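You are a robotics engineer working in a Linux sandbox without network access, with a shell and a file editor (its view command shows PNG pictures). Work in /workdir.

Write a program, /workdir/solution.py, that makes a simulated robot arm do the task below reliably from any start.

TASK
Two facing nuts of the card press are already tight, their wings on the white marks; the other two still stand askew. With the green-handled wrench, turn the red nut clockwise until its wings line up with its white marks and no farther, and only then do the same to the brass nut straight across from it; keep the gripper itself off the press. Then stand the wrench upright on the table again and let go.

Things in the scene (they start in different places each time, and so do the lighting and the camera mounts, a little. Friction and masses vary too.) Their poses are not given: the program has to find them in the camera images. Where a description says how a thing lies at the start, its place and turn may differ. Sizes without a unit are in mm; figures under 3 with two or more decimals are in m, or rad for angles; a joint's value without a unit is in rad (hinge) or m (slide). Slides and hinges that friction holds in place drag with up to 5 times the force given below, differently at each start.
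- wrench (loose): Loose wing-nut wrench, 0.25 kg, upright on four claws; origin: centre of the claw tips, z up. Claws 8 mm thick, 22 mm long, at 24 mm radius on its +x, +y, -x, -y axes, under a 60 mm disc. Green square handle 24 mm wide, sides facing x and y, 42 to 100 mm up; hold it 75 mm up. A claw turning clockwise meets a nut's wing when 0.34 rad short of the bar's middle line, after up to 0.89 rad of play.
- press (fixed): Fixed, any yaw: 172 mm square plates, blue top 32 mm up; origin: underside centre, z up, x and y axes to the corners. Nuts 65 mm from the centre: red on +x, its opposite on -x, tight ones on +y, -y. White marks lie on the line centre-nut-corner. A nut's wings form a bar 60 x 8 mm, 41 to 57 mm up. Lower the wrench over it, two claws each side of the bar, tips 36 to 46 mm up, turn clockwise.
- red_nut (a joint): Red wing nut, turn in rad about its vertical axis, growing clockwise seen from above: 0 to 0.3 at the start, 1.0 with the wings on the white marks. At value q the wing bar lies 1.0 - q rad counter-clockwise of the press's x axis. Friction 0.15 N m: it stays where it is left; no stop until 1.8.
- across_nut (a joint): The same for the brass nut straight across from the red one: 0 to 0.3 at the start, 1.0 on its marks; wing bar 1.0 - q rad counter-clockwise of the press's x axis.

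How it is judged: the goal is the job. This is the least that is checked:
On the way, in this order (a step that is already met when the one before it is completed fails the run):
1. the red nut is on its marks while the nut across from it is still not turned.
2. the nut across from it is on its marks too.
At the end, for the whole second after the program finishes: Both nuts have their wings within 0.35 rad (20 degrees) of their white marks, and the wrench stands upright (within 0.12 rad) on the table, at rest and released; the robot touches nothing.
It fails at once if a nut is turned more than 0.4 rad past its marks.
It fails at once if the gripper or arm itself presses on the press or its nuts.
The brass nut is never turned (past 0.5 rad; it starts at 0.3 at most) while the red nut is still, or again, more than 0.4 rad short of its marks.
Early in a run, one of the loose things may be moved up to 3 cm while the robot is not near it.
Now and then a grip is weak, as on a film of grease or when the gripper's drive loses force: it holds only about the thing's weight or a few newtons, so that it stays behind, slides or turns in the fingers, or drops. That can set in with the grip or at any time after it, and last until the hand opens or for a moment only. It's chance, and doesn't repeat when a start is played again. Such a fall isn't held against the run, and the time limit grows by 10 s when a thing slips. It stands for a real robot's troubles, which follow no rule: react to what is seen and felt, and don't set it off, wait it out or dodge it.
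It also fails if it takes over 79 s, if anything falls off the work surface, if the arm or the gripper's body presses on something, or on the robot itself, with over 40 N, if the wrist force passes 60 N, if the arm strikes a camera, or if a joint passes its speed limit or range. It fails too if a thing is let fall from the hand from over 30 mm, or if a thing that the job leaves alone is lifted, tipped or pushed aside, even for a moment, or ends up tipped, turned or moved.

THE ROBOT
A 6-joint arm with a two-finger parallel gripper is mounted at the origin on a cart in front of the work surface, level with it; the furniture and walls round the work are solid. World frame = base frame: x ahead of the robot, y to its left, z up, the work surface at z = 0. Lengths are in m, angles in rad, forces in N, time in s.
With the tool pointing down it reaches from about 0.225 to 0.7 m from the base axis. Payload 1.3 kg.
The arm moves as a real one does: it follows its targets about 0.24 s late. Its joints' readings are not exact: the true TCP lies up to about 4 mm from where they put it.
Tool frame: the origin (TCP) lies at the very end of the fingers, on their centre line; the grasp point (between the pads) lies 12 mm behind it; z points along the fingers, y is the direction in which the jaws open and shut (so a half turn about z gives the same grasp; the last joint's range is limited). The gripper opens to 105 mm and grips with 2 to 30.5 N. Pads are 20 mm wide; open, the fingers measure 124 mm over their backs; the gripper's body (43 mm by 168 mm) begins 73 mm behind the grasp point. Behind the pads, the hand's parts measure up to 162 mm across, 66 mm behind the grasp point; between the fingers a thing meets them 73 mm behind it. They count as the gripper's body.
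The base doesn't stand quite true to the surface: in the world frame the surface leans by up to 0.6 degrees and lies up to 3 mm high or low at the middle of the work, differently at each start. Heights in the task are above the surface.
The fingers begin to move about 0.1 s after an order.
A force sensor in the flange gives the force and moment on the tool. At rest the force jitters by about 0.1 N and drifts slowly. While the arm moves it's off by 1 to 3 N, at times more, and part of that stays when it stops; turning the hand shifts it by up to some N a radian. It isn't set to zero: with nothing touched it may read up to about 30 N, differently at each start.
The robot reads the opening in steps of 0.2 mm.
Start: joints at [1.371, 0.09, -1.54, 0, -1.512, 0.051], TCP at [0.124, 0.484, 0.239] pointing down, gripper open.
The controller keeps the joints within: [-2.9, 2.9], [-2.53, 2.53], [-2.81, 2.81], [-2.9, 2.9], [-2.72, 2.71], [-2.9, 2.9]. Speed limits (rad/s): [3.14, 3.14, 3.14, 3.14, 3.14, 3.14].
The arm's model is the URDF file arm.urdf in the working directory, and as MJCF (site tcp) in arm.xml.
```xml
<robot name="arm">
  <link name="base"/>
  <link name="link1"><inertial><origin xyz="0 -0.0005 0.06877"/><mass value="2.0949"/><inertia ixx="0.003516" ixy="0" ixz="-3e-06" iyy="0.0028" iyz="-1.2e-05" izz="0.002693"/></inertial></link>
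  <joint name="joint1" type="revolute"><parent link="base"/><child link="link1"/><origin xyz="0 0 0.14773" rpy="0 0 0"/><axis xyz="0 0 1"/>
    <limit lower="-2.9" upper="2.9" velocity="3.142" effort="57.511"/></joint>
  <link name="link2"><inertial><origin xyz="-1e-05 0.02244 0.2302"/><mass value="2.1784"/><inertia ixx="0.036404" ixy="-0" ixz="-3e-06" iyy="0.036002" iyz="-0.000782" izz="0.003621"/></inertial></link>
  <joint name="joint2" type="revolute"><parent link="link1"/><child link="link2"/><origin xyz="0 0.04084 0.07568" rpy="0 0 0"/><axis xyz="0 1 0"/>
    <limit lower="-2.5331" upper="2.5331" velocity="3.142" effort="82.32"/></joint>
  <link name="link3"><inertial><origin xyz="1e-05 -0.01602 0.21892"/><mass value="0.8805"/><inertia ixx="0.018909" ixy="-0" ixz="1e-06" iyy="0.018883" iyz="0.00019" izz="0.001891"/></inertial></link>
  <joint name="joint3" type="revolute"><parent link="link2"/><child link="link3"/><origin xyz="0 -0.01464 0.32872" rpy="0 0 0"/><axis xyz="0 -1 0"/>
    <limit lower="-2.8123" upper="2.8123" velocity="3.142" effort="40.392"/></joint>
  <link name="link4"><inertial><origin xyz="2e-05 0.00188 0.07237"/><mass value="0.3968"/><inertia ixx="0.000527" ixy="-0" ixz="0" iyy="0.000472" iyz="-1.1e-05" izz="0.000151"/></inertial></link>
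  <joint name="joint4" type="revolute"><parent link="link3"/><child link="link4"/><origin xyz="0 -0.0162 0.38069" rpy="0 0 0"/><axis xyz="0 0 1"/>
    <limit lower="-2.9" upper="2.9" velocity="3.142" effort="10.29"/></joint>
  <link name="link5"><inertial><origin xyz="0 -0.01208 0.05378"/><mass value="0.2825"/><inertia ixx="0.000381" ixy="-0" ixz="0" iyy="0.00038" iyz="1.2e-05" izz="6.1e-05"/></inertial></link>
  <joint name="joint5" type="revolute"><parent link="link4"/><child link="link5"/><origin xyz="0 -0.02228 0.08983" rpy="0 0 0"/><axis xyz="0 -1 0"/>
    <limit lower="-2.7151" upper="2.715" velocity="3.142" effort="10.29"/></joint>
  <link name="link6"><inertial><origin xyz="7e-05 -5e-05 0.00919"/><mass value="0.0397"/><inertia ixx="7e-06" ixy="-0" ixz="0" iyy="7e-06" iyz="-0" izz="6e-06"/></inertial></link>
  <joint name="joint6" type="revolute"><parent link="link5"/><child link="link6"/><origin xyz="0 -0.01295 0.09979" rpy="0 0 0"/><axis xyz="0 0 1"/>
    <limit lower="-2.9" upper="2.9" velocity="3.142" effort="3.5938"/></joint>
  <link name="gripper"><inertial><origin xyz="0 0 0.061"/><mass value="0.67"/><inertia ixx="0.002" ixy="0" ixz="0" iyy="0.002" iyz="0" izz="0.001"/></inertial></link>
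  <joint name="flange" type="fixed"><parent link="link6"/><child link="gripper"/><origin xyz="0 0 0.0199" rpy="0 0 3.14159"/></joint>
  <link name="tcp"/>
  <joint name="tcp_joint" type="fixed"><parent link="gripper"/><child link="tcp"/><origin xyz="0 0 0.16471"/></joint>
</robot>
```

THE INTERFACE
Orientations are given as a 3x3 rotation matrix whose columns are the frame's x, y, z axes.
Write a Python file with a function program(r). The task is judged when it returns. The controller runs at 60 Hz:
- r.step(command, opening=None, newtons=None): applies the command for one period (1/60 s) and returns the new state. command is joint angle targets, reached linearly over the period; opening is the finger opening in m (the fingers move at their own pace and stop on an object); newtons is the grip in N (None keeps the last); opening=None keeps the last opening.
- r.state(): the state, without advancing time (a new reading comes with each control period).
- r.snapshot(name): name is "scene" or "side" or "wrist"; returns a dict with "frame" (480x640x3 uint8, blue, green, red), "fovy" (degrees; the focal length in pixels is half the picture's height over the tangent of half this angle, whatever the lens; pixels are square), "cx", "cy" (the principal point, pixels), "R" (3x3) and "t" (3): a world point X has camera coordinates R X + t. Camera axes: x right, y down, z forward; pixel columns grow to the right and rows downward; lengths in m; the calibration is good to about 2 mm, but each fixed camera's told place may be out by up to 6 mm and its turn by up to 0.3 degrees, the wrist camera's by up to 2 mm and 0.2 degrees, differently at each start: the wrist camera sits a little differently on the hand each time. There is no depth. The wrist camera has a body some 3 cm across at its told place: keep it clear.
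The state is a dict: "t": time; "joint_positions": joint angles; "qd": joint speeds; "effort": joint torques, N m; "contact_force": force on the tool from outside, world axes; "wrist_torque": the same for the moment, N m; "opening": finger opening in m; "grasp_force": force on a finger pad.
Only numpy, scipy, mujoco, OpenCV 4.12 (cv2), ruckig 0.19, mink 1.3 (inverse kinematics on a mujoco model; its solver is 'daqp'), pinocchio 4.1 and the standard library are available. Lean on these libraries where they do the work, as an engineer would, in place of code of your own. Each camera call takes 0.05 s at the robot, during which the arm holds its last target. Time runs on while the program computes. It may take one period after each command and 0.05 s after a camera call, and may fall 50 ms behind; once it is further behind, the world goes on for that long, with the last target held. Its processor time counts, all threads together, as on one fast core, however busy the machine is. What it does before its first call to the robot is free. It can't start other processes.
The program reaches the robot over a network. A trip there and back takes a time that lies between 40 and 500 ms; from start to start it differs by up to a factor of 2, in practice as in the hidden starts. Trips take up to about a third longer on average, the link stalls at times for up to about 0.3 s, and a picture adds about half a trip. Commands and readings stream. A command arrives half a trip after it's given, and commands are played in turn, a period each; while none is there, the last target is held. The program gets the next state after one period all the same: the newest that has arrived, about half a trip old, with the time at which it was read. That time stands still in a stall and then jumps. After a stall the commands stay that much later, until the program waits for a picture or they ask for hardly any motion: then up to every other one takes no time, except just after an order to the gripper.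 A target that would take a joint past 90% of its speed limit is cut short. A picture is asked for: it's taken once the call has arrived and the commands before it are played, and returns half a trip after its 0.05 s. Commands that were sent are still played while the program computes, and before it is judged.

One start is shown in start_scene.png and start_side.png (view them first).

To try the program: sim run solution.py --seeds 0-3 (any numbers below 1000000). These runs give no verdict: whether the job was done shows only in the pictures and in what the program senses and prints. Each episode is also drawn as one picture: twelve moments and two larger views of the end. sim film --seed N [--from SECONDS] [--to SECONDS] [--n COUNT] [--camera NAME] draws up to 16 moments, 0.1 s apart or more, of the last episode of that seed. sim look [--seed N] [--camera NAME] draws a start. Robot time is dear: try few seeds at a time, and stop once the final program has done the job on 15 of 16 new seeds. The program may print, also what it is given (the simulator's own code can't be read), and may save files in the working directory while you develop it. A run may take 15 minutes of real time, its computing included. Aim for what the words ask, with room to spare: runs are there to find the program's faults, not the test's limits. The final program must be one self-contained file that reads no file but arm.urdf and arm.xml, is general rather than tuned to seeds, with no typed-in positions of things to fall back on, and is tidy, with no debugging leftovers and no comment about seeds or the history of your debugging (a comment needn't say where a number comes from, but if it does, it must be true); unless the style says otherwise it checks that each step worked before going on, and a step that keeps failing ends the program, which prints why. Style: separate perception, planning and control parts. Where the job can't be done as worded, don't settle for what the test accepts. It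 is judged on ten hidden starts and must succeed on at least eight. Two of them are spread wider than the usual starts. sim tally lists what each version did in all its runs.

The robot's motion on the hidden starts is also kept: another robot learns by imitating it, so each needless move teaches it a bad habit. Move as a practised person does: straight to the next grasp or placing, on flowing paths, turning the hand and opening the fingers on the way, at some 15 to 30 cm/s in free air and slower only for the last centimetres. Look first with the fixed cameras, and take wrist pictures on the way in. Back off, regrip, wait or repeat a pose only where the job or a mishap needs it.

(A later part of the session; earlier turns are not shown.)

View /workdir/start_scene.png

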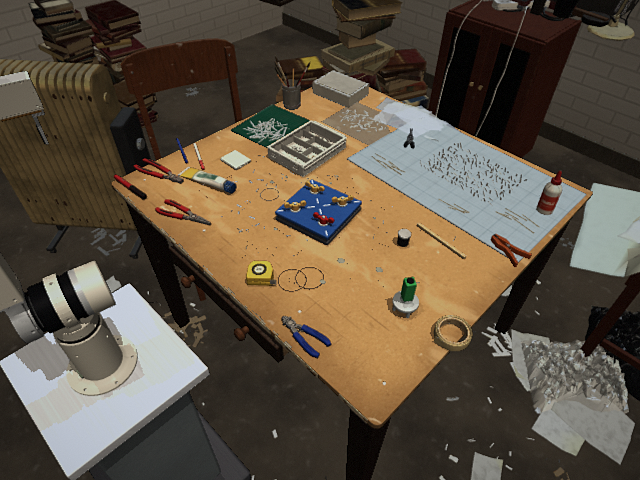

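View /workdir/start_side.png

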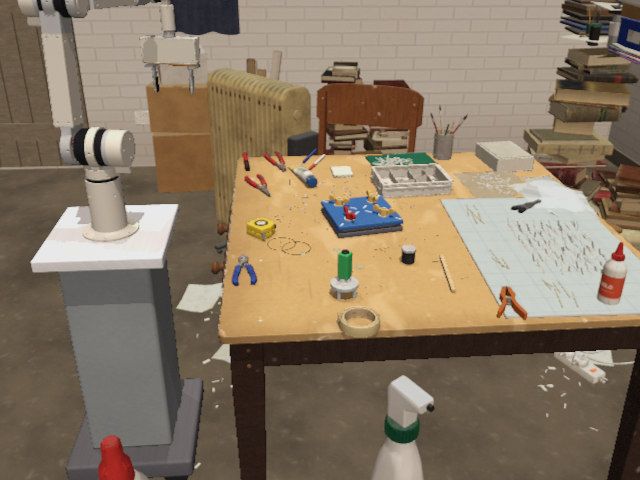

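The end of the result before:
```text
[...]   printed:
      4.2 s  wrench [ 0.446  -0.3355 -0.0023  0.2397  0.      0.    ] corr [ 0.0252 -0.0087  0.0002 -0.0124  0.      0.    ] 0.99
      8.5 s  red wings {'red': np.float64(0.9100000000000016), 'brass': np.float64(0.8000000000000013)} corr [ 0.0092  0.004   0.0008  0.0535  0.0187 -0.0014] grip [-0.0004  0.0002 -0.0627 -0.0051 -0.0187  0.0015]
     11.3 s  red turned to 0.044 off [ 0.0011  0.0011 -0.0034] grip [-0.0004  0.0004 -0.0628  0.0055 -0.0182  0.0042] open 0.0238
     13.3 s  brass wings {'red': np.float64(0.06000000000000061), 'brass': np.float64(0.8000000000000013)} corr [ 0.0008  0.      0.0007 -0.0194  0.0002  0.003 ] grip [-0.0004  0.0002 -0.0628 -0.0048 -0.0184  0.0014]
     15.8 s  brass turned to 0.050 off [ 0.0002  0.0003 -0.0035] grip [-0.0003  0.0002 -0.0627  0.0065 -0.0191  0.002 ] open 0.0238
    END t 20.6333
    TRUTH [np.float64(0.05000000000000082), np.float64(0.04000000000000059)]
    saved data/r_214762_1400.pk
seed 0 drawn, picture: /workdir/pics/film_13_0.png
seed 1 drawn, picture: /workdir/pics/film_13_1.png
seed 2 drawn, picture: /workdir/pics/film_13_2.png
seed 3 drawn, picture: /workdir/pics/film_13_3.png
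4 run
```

```bash
cd /workdir; cat > lg.py <<'E'
import pickle,sys,numpy as np,mujoco
np.set_printoptions(precision=2,suppress=True,linewidth=180)
log,pics=pickle.load(open(sys.argv[1],'rb'))[:2];a,b,st=float(sys.argv[2]),float(sys.argv[3]),int(sys.argv[4])
m=mujoco.MjModel.from_xml_path('arm.xml');d=mujoco.MjData(m)
def fk(q):
    d.qpos[:]=q;mujoco.mj_kinematics(m,d);R=d.site_xmat[0].reshape(3,3);return np.r_[d.site_xpos[0]*1000,np.arctan2(R[1,0],R[0,0])]
for i,(q,o,s) in enumerate(log):
    if a<=s['t']<=b and i%st==0: print('%.2f'%s['t'],fk(q),fk(s['joint_positions']),s['contact_force'],s['wrist_torque'],round(s['opening'],4),round(s['grasp_force'],1))
print([(p[0],round(p[2]['t'],2)) for p in pics])
E
python lg.py data/r_214755_1401.pk 5 7 3;python lg.py data/r_214762_1400.pk 8 21 8; sim film --seed 2 --from 5.4 --to 7.8 --n 12 --camera side
```

View /workdir/pics/film_13_2.png

View /workdir/pics/film_13_3.png

```text
5.00 [ 638.71 -179.27   62.96    1.45] [ 639.29 -180.08   90.76    1.45] [ -0.81  -5.51 -23.45] [ 0.11  0.32 -0.08] 0.0699 0.0
5.05 [ 638.71 -179.27   62.9     1.45] [ 639.06 -179.8    83.73    1.45] [ -1.1   -5.51 -22.31] [ 0.11  0.32 -0.09] 0.0699 0.0
5.10 [ 638.71 -179.27   62.9     1.45] [ 638.79 -179.59   77.8     1.45] [  0.12  -6.05 -23.02] [ 0.11  0.33 -0.09] 0.0699 0.0
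5.15 [ 638.71 -179.27   62.9     1.45] [ 638.61 -179.44   73.22    1.45] [ -0.81  -5.98 -22.41] [ 0.12  0.32 -0.09] 0.0699 0.0
5.20 [ 638.71 -179.27   62.9     1.45] [ 638.57 -179.36   69.97    1.45] [ -0.49  -5.23 -22.79] [ 0.1   0.31 -0.08] 0.0699 0.0
5.25 [ 638.71 -179.27   62.9     1.45] [ 638.64 -179.33   67.81    1.45] [ -0.4   -5.33 -22.01] [ 0.11  0.32 -0.09] 0.0699 0.0
5.29 [ 638.71 -179.27   62.9     1.45] [ 638.74 -179.32   66.6     1.45] [ -0.61  -5.17 -22.1 ] [ 0.11  0.32 -0.09] 0.0699 0.0
5.35 [ 638.71 -179.27   62.9     1.45] [ 638.87 -179.33   65.5     1.45] [ -0.68  -5.34 -21.77] [ 0.11  0.32 -0.09] 0.0699 0.0
5.40 [ 638.71 -179.27   62.9     1.45] [ 638.94 -179.32   64.88    1.45] [ -0.75  -5.32 -21.78] [ 0.1   0.31 -0.09] 0.0699 0.0
5.45 [ 638.71 -179.27   62.9     1.45] [ 638.97 -179.32   64.43    1.45] [ -0.36  -5.65 -21.87] [ 0.11  0.31 -0.09] 0.0699 0.0
5.50 [ 638.71 -179.27   62.9     1.45] [ 638.97 -179.31   64.08    1.45] [ -0.88  -5.6  -21.93] [ 0.1   0.31 -0.09] 0.0662 0.0
5.55 [ 638.71 -179.27   62.9     1.45] [ 638.95 -179.3    63.81    1.45] [ -0.64  -5.73 -21.92] [ 0.1   0.31 -0.09] 0.0575 0.0
5.60 [ 638.71 -179.27   62.9     1.45] [ 638.92 -179.29   63.6     1.45] [ -0.56  -5.29 -21.87] [ 0.1   0.32 -0.09] 0.0471 0.0
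5.65 [ 638.71 -179.27   62.9     1.45] [ 638.88 -179.28   63.43    1.45] [ -0.53  -5.3  -22.12] [ 0.1   0.32 -0.08] 0.036 0.0
5.70 [ 638.71 -179.27   62.9     1.45] [ 638.73 -179.26   63.3     1.45] [ -2.6   -5.31 -20.76] [ 0.13  0.57 -0.09] 0.0248 0.4
5.75 [ 638.71 -179.27   62.9     1.45] [ 639.13 -179.31   63.3     1.45] [ -0.55  -6.11 -21.39] [ 0.09  0.28 -0.08] 0.0238 30.5
5.80 [ 638.71 -179.27   63.01    1.45] [ 639.12 -179.31   63.29    1.45] [ -0.61  -5.79 -20.95] [ 0.1   0.28 -0.08] 0.0238 30.5
5.85 [ 638.71 -179.27   63.73    1.45] [ 639.13 -179.31   63.29    1.45] [ -0.78  -5.91 -21.09] [ 0.11  0.28 -0.09] 0.0238 30.5
5.90 [ 638.71 -179.27   65.71    1.45] [ 639.13 -179.31   63.29    1.45] [ -0.79  -5.38 -21.05] [ 0.1   0.29 -0.08] 0.0238 30.5
5.95 [ 638.71 -179.27   69.51    1.45] [ 639.16 -179.32   63.31    1.45] [ -0.44  -5.52 -21.27] [ 0.09  0.17 -0.09] 0.0241 11.1
6.00 [ 638.71 -179.27   75.31    1.45] [ 639.15 -179.31   63.3     1.45] [ -0.13  -5.57 -21.32] [ 0.09  0.19 -0.09] 0.0241 9.0
6.05 [ 638.71 -179.27   83.04    1.45] [ 639.12 -179.31   63.3     1.45] [ -0.31  -5.65 -21.39] [ 0.08  0.11 -0.09] 0.0241 8.8
6.09 [ 638.71 -179.27   92.22    1.45] [ 638.65 -179.19   63.31    1.45] [ -0.12  -5.47 -21.54] [ 0.08  0.11 -0.08] 0.0241 8.8
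6.15 [ 638.71 -179.27  102.22    1.45] [ 637.33 -178.88   63.34    1.45] [  0.37  -5.23 -21.65] [ 0.07  0.11 -0.09] 0.0241 8.8
6.19 [ 638.71 -179.27  112.41    1.45] [ 636.08 -178.57   63.69    1.45] [ -0.28  -5.53 -23.36] [ 0.11  0.26 -0.08] 0.0241 8.8
6.25 [ 638.71 -179.26  122.18    1.45] [ 634.95 -178.3    66.86    1.45] [ -0.25  -6.18 -24.42] [ 0.11  0.25 -0.09] 0.0241 8.8
6.30 [ 638.66 -179.02  130.9     1.45] [ 635.1  -178.34   73.      1.45] [  0.07  -5.75 -24.49] [ 0.12  0.36 -0.09] 0.0241 8.8
6.35 [ 638.44 -177.97  137.95    1.45] [ 635.8  -178.51   81.43    1.45] [ -1.08  -4.13 -23.79] [ 0.12  0.38 -0.09] 0.0241 8.8
6.40 [ 637.94 -175.49  143.01    1.44] [ 636.83 -178.75   91.18    1.45] [ -1.46  -5.91 -23.83] [ 0.12  0.37 -0.08] 0.0238 8.8
6.45 [ 637.05 -171.11  146.1     1.42] [ 637.88 -179.    101.19    1.45] [  3.46  -5.79 -23.13] [ 0.09  0.03 -0.09] 0.0201 0.0
[('wrist', 0.12), ('scene', 0.27), ('side', 0.41), ('wrist', 4.13)]
8.01 [601.38  40.46 148.    -0.73] [567.27 -44.87 151.51  -0.51] [ 6.88 -4.13 -2.19] [-0.05 -0.1   0.02] 0.0238 30.5
8.14 [607.81  56.01 148.    -0.77] [581.31 -11.05 151.69  -0.6 ] [ 6.49 -3.71 -2.15] [-0.03 -0.1   0.02] 0.0238 30.5
8.28 [609.39  59.83 148.    -0.78] [593.68  19.44 151.72  -0.67] [ 5.63 -2.6  -2.13] [ 0.   -0.12  0.02] 0.0238 30.5
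8.59 [609.85  60.06 148.04  -0.77] [607.37  55.28 150.97  -0.76] [ 6.7  -3.62 -2.46] [-0.02 -0.1   0.03] 0.0238 30.5
8.72 [614.75  62.19 147.63  -0.74] [608.6   58.02 149.59  -0.77] [ 6.44 -3.72 -2.45] [-0.04 -0.09  0.03] 0.0238 30.5
8.86 [618.51  63.82 140.24  -0.72] [610.81  59.64 148.81  -0.76] [ 6.1  -4.09 -2.64] [-0.05 -0.08  0.02] 0.0238 30.5
8.99 [618.61  63.87 129.58  -0.72] [615.13  61.72 146.29  -0.75] [ 6.85 -3.77 -1.98] [-0.05 -0.12  0.02] 0.0238 30.5
9.12 [618.61  63.87 118.92  -0.72] [616.87  62.94 139.18  -0.73] [ 6.6  -4.04 -2.41] [-0.06 -0.1   0.02] 0.0238 30.5
9.27 [618.61  63.87 108.73  -0.72] [619.92  63.78 131.72  -0.73] [ 6.26 -3.49 -1.87] [-0.05 -0.14  0.03] 0.0238 30.5
9.40 [618.6   63.87 104.84  -0.72] [619.72  63.93 121.14  -0.72] [ 6.44 -3.78 -1.84] [-0.07 -0.12  0.03] 0.0238 30.5
9.53 [618.56  63.86 104.8   -0.75] [618.8   63.86 111.97  -0.72] [ 6.51 -3.94 -2.17] [-0.07 -0.11  0.02] 0.0238 30.5
9.67 [618.41  63.84 104.8   -0.86] [618.63  63.89 107.28  -0.73] [ 6.66 -3.71 -1.97] [-0.07 -0.12  0.03] 0.0238 30.5
9.79 [618.18  63.82 104.8   -1.02] [618.7   64.06 105.95  -0.78] [ 6.25 -3.26 -2.04] [-0.07 -0.11  0.03] 0.0238 30.5
9.93 [617.95  63.79 104.8   -1.18] [618.43  64.37 104.53  -0.88] [ 5.79 -4.31 -1.39] [-0.06 -0.11  0.03] 0.0238 30.5
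10.06 [617.72  63.77 104.8   -1.34] [617.97  64.64 103.    -1.01] [ 5.94 -3.2  -2.3 ] [-0.07 -0.11  0.04] 0.0238 30.5
10.20 [617.49  63.74 104.8   -1.5 ] [617.68  64.93 101.14  -1.17] [ 7.47 -3.45 -1.97] [-0.02 -0.57  0.09] 0.0238 30.5
10.32 [617.27  63.72 104.8   -1.66] [617.74  64.91 101.1   -1.31] [ 5.33 -4.84 -1.33] [-0.16 -0.33  0.78] 0.0238 30.6
10.46 [617.04  63.69 104.8   -1.82] [617.69  64.85 101.06  -1.47] [ 5.26 -5.4  -1.43] [-0.29 -0.44  0.78] 0.0238 30.6
10.59 [616.83  63.67 104.8   -1.97] [617.63  64.79 101.06  -1.63] [ 6.28 -5.55 -1.95] [-0.46 -0.59  0.78] 0.0238 30.6
10.72 [616.71  63.66 104.8   -2.05] [617.56  64.7  101.06  -1.78] [ 7.46 -5.6  -3.01] [-0.58 -0.69  0.79] 0.0238 30.6
10.87 [616.69  63.65 104.8   -2.06] [617.48  64.53 101.07  -1.92] [ 6.85 -5.37 -2.87] [-0.5  -0.76  0.77] 0.0238 30.6
10.99 [616.69  63.65 104.8   -2.06] [617.43  64.44 101.08  -1.99] [ 7.09 -4.96 -2.61] [-0.45 -0.79  0.76] 0.0238 30.6
11.08 [616.69  63.65 104.8   -2.06] [617.39  64.41 101.09  -2.02] [ 7.89 -4.19 -3.98] [-0.45 -0.92  0.75] 0.0238 30.6
11.42 [616.69  63.65 104.8   -2.06] [617.05  64.31 101.69  -2.05] [ 9.72 -4.7  -6.62] [-0.5  -1.39  0.75] 0.0238 30.7
11.55 [616.69  63.65 104.8   -2.01] [617.05  64.31 101.68  -2.05] [ 9.59 -4.58 -6.9 ] [-0.49 -1.4   0.74] 0.0238 30.7
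11.68 [616.69  63.65 104.8   -1.91] [617.07  64.29 101.87  -2.04] [ 7.82 -5.08 -3.9 ] [-0.56 -0.97  0.26] 0.0238 30.5
11.81 [616.69  63.65 105.28  -1.83] [616.15  64.33 102.53  -1.99] [ 4.52 -3.17 -3.12] [-0.19 -0.21  0.06] 0.0238 30.5
11.94 [616.69  63.65 113.01  -1.81] [615.31  64.61 102.45  -1.92] [ 4.76 -2.48 -2.46] [-0.05 -0.08  0.05] 0.0238 30.5
12.07 [616.63  63.6  129.52  -1.81] [613.63  64.51 102.51  -1.86] [ 4.89 -3.62 -3.5 ] [-0.07 -0.07  0.05] 0.0238 30.5
12.22 [613.7   61.   143.75  -1.78] [613.43  64.54 111.13  -1.83] [ 3.77 -3.53 -3.09] [-0.06 -0.08  0.04] 0.0238 30.5
12.34 [602.91  51.4  147.41  -1.67] [615.    64.   126.62  -1.81] [ 4.48 -3.31 -2.53] [-0.04 -0.11  0.04] 0.0238 30.5
12.47 [584.54  35.08 147.2   -1.48] [613.11  60.1  140.46  -1.75] [ 4.91 -3.15 -2.35] [-0.02 -0.15  0.04] 0.0238 30.5
12.62 [563.84  16.68 146.92  -1.26] [603.01  49.97 147.72  -1.63] [ 6.15 -2.77 -2.38] [-0.03 -0.14  0.04] 0.0238 30.5
12.75 [543.52  -1.36 146.65  -1.05] [585.94  35.1  149.11  -1.47] [ 6.03 -3.85 -2.61] [-0.06 -0.11  0.04] 0.0238 30.5
12.88 [528.05 -15.11 146.45  -0.9 ] [568.19  19.35 149.64  -1.29] [ 5.81 -3.44 -2.58] [-0.07 -0.09  0.05] 0.0238 30.5
12.99 [521.01 -21.37 146.35  -0.82] [551.74   4.65 149.77  -1.12] [ 6.23 -3.12 -2.27] [-0.08 -0.08  0.04] 0.0238 30.5
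13.14 [520.06 -22.22 146.34  -0.81] [535.19  -9.91 149.73  -0.96] [ 6.24 -3.36 -2.77] [-0.1  -0.07  0.05] 0.0238 30.5
13.43 [520.46 -22.2  144.68  -0.82] [523.53 -19.99 149.35  -0.83] [ 6.19 -3.51 -1.89] [-0.07 -0.11  0.03] 0.0238 30.5
13.56 [520.9  -22.19 135.8   -0.83] [521.89 -21.17 147.5   -0.82] [ 6.36 -3.33 -2.94] [-0.05 -0.11  0.04] 0.0238 30.5
13.68 [520.9  -22.19 125.13  -0.83] [521.56 -21.84 144.4   -0.82] [ 6.59 -3.6  -1.85] [-0.07 -0.12  0.03] 0.0238 30.5
13.82 [520.9  -22.19 114.46  -0.83] [521.84 -22.26 138.37  -0.83] [ 6.72 -4.36 -1.51] [-0.06 -0.11  0.04] 0.0238 30.5
13.96 [520.9  -22.19 105.12  -0.83] [521.43 -22.32 127.45  -0.83] [ 6.08 -3.57 -1.73] [-0.07 -0.12  0.03] 0.0238 30.5
14.09 [520.9  -22.19 103.01  -0.84] [520.97 -22.27 116.04  -0.83] [ 5.59 -3.55 -2.41] [-0.07 -0.12  0.03] 0.0238 30.5
14.22 [520.83 -22.2  103.01  -0.88] [520.67 -22.24 108.43  -0.83] [ 6.15 -3.42 -2.37] [-0.07 -0.12  0.03] 0.0238 30.5
14.36 [520.64 -22.21 103.01  -1.01] [520.84 -22.22 104.91  -0.85] [ 6.24 -3.7  -2.07] [-0.06 -0.12  0.03] 0.0238 30.5
14.48 [520.41 -22.23 103.01  -1.17] [520.94 -22.22 103.85  -0.91] [ 6.24 -3.39 -2.52] [-0.06 -0.11  0.04] 0.0238 30.5
14.62 [520.17 -22.25 103.01  -1.33] [520.66 -22.23 102.66  -1.03] [ 6.17 -3.92 -2.18] [-0.07 -0.11  0.04] 0.0238 30.5
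14.76 [519.94 -22.27 103.01  -1.49] [520.17 -22.26 101.33  -1.17] [ 5.72 -3.07 -2.07] [-0.07 -0.1   0.05] 0.0238 30.5
14.89 [519.71 -22.28 103.01  -1.65] [520.02 -22.3  100.25  -1.32] [ 5.18 -3.74  0.06] [-0.09 -0.15  0.49] 0.0238 30.6
15.03 [519.47 -22.3  103.01  -1.81] [519.89 -22.34 100.17  -1.47] [ 4.3  -4.38 -0.79] [-0.12 -0.07  0.48] 0.0238 30.5
15.16 [519.25 -22.32 103.01  -1.96] [519.71 -22.38 100.11  -1.63] [ 5.2  -3.52  0.42] [-0.12 -0.13  0.49] 0.0238 30.6
15.28 [519.13 -22.33 103.01  -2.04] [519.52 -22.39 100.06  -1.78] [ 4.29 -3.96 -0.82] [-0.17 -0.15  0.49] 0.0238 30.6
15.42 [519.11 -22.33 103.01  -2.06] [519.36 -22.4  100.04  -1.91] [ 5.1  -3.17 -0.88] [-0.2  -0.2   0.48] 0.0238 30.6
15.55 [519.11 -22.33 103.01  -2.06] [519.26 -22.41 100.02  -1.99] [ 5.13 -3.5  -1.32] [-0.23 -0.22  0.47] 0.0238 30.6
15.81 [519.11 -22.33 103.01  -2.06] [518.98 -22.44 100.33  -2.05] [ 6.78 -4.17 -4.35] [-0.4  -0.63  0.46] 0.0238 30.6
15.95 [519.11 -22.33 103.01  -2.04] [518.85 -22.49 101.25  -2.05] [ 5.68 -4.26 -4.75] [-0.44 -0.4   0.46] 0.0238 30.6
16.08 [519.11 -22.33 103.01  -1.96] [518.79 -22.51 101.95  -2.05] [ 5.43 -4.22 -5.07] [-0.45 -0.38  0.34] 0.0238 30.5
16.22 [519.11 -22.33 103.02  -1.86] [518.36 -22.43 102.52  -2.02] [ 4.57 -2.89 -2.05] [-0.05 -0.08  0.04] 0.0238 30.5
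16.35 [519.11 -22.33 105.82  -1.81] [517.89 -22.42 102.5   -1.95] [ 4.61 -3.16 -2.88] [-0.07 -0.06  0.05] 0.0238 30.5
16.48 [519.11 -22.33 119.26  -1.81] [517.1  -22.29 102.5   -1.89] [ 4.69 -3.02 -2.44] [-0.06 -0.09  0.05] 0.0238 30.5
16.61 [518.92 -23.14 137.03  -1.81] [515.81 -22.2  105.67  -1.84] [ 4.38 -2.88 -3.12] [-0.06 -0.05  0.04] 0.0238 30.5
16.74 [516.77 -32.32 147.45  -1.81] [517.44 -22.26 118.75  -1.82] [ 4.66 -3.51 -3.25] [-0.05 -0.08  0.04] 0.0238 30.5
16.88 [511.43 -55.17 148.46  -1.81] [518.47 -25.37 134.87  -1.81] [ 4.67 -2.13 -3.14] [-0.01 -0.1   0.04] 0.0238 30.5
17.02 [503.5  -89.13 148.1   -1.81] [516.21 -36.75 143.53  -1.81] [ 5.03 -1.95 -2.07] [ 0.02 -0.08  0.04] 0.0238 30.5
17.15 [ 495.   -125.48  147.71   -1.81] [512.76 -59.41 148.48  -1.81] [ 4.97 -1.73 -3.02] [-0.01 -0.08  0.04] 0.0238 30.5
17.28 [ 486.51 -161.83  147.33   -1.81] [506.79 -90.22 150.56  -1.81] [ 5.11 -2.97 -3.88] [-0.04 -0.08  0.04] 0.0238 30.5
17.42 [ 478.01 -198.18  146.94   -1.81] [ 498.67 -124.59  150.61   -1.81] [ 4.92 -3.57 -2.88] [-0.07 -0.08  0.05] 0.0238 30.5
17.55 [ 469.52 -234.54  146.56   -1.81] [ 488.67 -159.8   150.85   -1.81] [ 3.91 -2.94 -2.53] [-0.05 -0.04  0.04] 0.0238 30.5
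17.68 [ 461.02 -270.89  146.17   -1.81] [ 480.74 -193.5   151.22   -1.81] [ 5.01 -3.52 -1.99] [-0.05 -0.06  0.05] 0.0238 30.5
17.81 [ 453.12 -304.71  145.81   -1.81] [ 472.3  -229.61  151.04   -1.81] [ 4.38 -1.98 -2.18] [-0.06 -0.06  0.05] 0.0238 30.5
17.95 [ 447.85 -327.27  145.58   -1.81] [ 463.43 -267.43  150.8    -1.81] [ 4.05 -2.79 -2.77] [-0.09 -0.06  0.04] 0.0238 30.5
18.07 [ 445.76 -336.19  145.48   -1.81] [ 456.3  -296.82  150.51   -1.81] [ 4.29 -2.71 -2.42] [-0.12 -0.06  0.05] 0.0238 30.5
18.33 [ 445.59 -336.94  145.44   -1.81] [ 447.63 -329.68  147.98   -1.81] [ 4.71 -2.4  -1.99] [-0.11 -0.06  0.05] 0.0238 30.5
18.47 [ 445.59 -336.94  141.62   -1.81] [ 446.4  -333.96  146.4    -1.81] [ 4.47 -2.82 -2.59] [-0.08 -0.06  0.05] 0.0238 30.5
18.61 [ 445.58 -336.97  126.09   -1.81] [ 445.77 -335.43  144.96   -1.81] [ 4.43 -2.4  -2.18] [-0.03 -0.02  0.05] 0.0238 30.5
18.74 [ 445.57 -337.01  104.94   -1.81] [ 447.84 -337.64  140.91   -1.81] [ 4.67 -2.89 -1.68] [-0.09 -0.1   0.04] 0.0238 30.5
18.87 [ 445.56 -337.04   84.16   -1.81] [ 447.37 -337.77  126.9    -1.81] [ 4.11 -3.16 -1.45] [-0.07 -0.06  0.05] 0.0238 30.5
19.01 [ 445.56 -337.07   70.19   -1.81] [ 446.17 -337.33  105.45   -1.81] [ 4.46 -3.12 -2.05] [-0.08 -0.07  0.04] 0.0238 30.5
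19.14 [ 445.56 -337.07   64.05   -1.81] [ 445.53 -337.15   86.82   -1.81] [ 4.73 -3.29 -3.49] [-0.08 -0.06  0.04] 0.0238 30.5
19.27 [ 445.56 -337.07   60.08   -1.81] [ 445.3  -337.14   73.96   -1.81] [ 4.42 -3.08 -2.14] [-0.07 -0.06  0.05] 0.0238 30.5
19.40 [ 445.56 -337.07   58.73   -1.81] [ 445.48 -337.32   66.93   -1.81] [ 4.75 -3.83 -2.53] [-0.09 -0.06  0.04] 0.0238 30.5
19.53 [ 445.56 -337.07   58.73   -1.81] [ 445.59 -337.24   62.27   -1.81] [ 4.69 -3.37 -2.07] [-0.08 -0.06  0.04] 0.0238 30.5
19.67 [ 445.56 -337.07   58.73   -1.81] [ 446.23 -337.71   61.53   -1.81] [ 3.95 -2.72  1.13] [ 0.02 -0.01  0.06] 0.0238 30.5
19.80 [ 445.56 -337.07   58.73   -1.81] [ 446.57 -337.88   60.98   -1.81] [ 4.57 -3.16  0.52] [-0.04 -0.05  0.04] 0.0275 0.0
19.94 [ 445.55 -337.08   59.21   -1.81] [ 445.86 -337.33   59.3    -1.81] [ 4.53 -2.93  0.91] [-0.05 -0.06  0.04] 0.056 0.0
20.07 [ 445.53 -337.23   67.05   -1.81] [ 445.7  -337.21   58.97   -1.81] [ 4.55 -2.44  0.81] [-0.06 -0.05  0.04] 0.0692 0.0
20.21 [ 445.45 -337.61   87.17   -1.81] [ 444.78 -336.56   58.97   -1.81] [ 4.39 -3.25  0.63] [-0.06 -0.08  0.04] 0.0699 0.0
20.33 [ 445.37 -338.05  110.52   -1.81] [ 442.4  -335.03   63.89   -1.81] [ 3.96 -2.81 -0.85] [-0.05 -0.05  0.05] 0.0699 0.0
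20.48 [ 445.32 -338.33  125.54   -1.81] [ 444.34 -336.75   85.5    -1.81] [ 4.64 -3.4   0.13] [-0.05 -0.07  0.05] 0.0699 0.0
20.60 [ 445.31 -338.39  128.71   -1.81] [ 445.74 -338.03  105.83   -1.81] [ 4.46 -3.25  0.44] [-0.05 -0.07  0.05] 0.0699 0.0
20.73 [ 445.31 -338.39  129.55   -1.81] [ 446.   -338.44  119.73   -1.81] [ 3.68 -3.43  0.19] [-0.06 -0.06  0.04] 0.0699 0.0
20.88 [ 445.31 -338.39  138.61   -1.81] [ 445.51 -338.2   125.58   -1.81] [ 4.89 -2.79  0.17] [-0.05 -0.07  0.05] 0.0699 0.0
21.00 [ 445.31 -338.39  154.82   -1.81] [ 445.01 -337.97  129.73   -1.81] [ 4.6  -2.76 -0.25] [-0.05 -0.07  0.05] 0.0699 0.0
[('wrist', 0.09), ('scene', 0.23), ('side', 0.35), ('wrist', 4.15), ('wrist', 8.51), ('wrist', 11.33), ('wrist', 13.28), ('wrist', 15.79), ('wrist', 18.31), ('wrist', 22.83)]
picture: /workdir/pics/part_0_2.png
```

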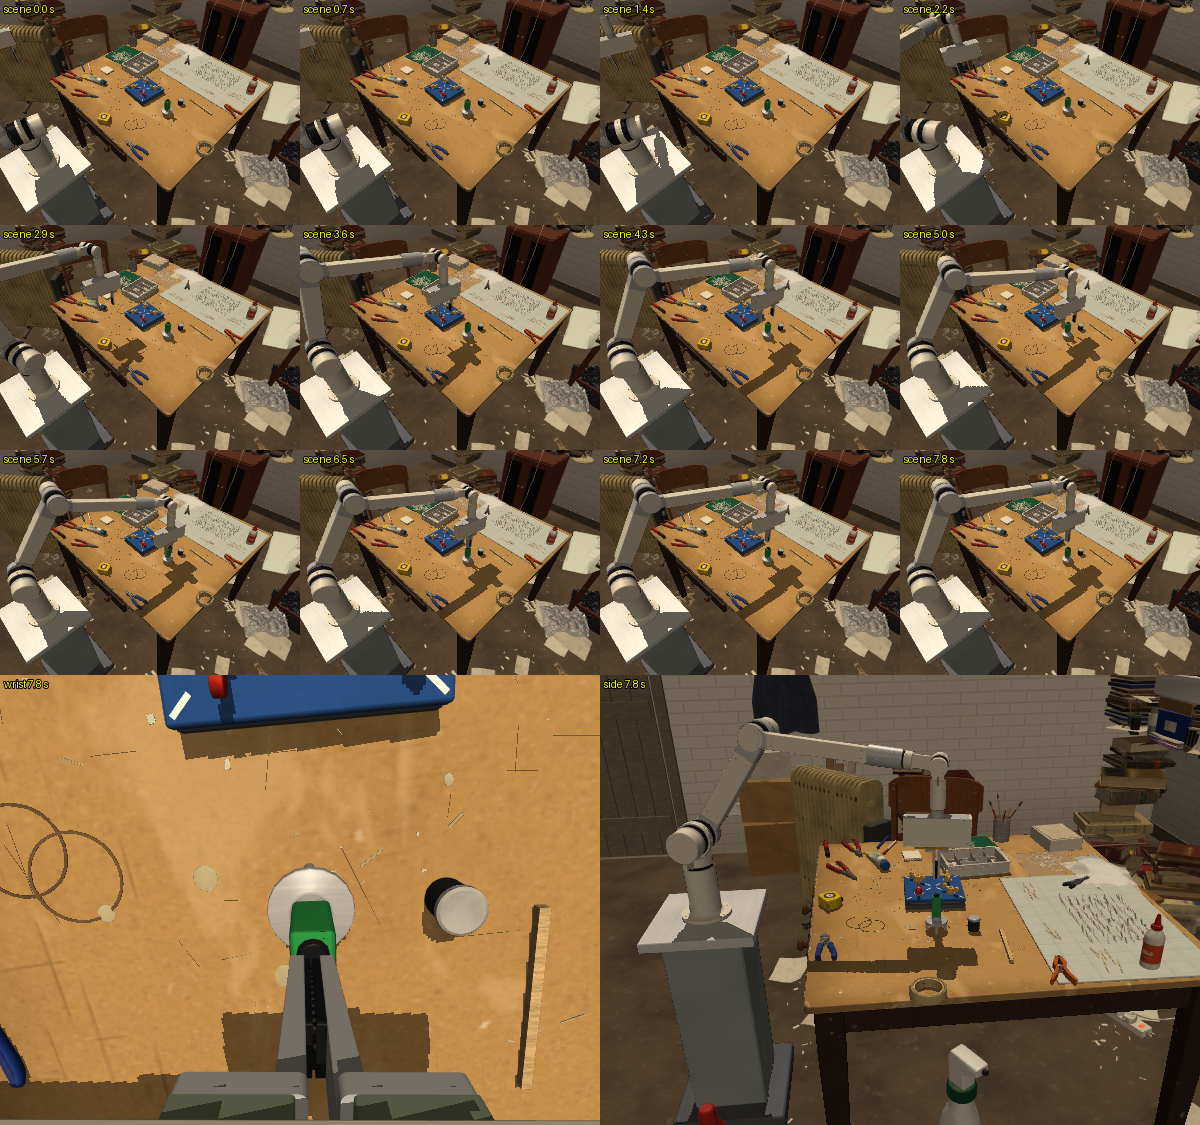

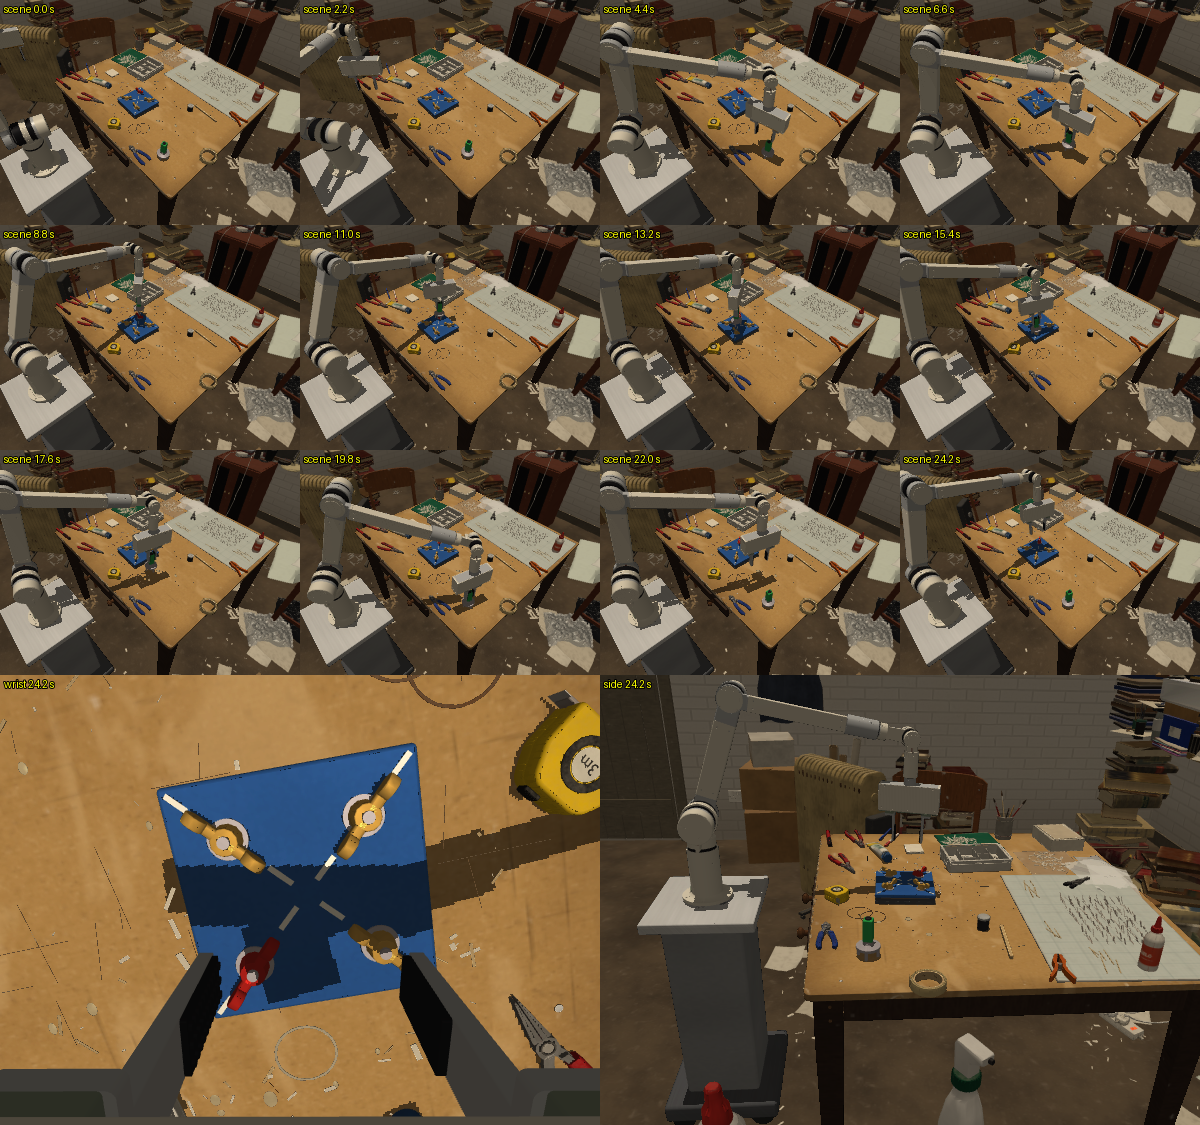

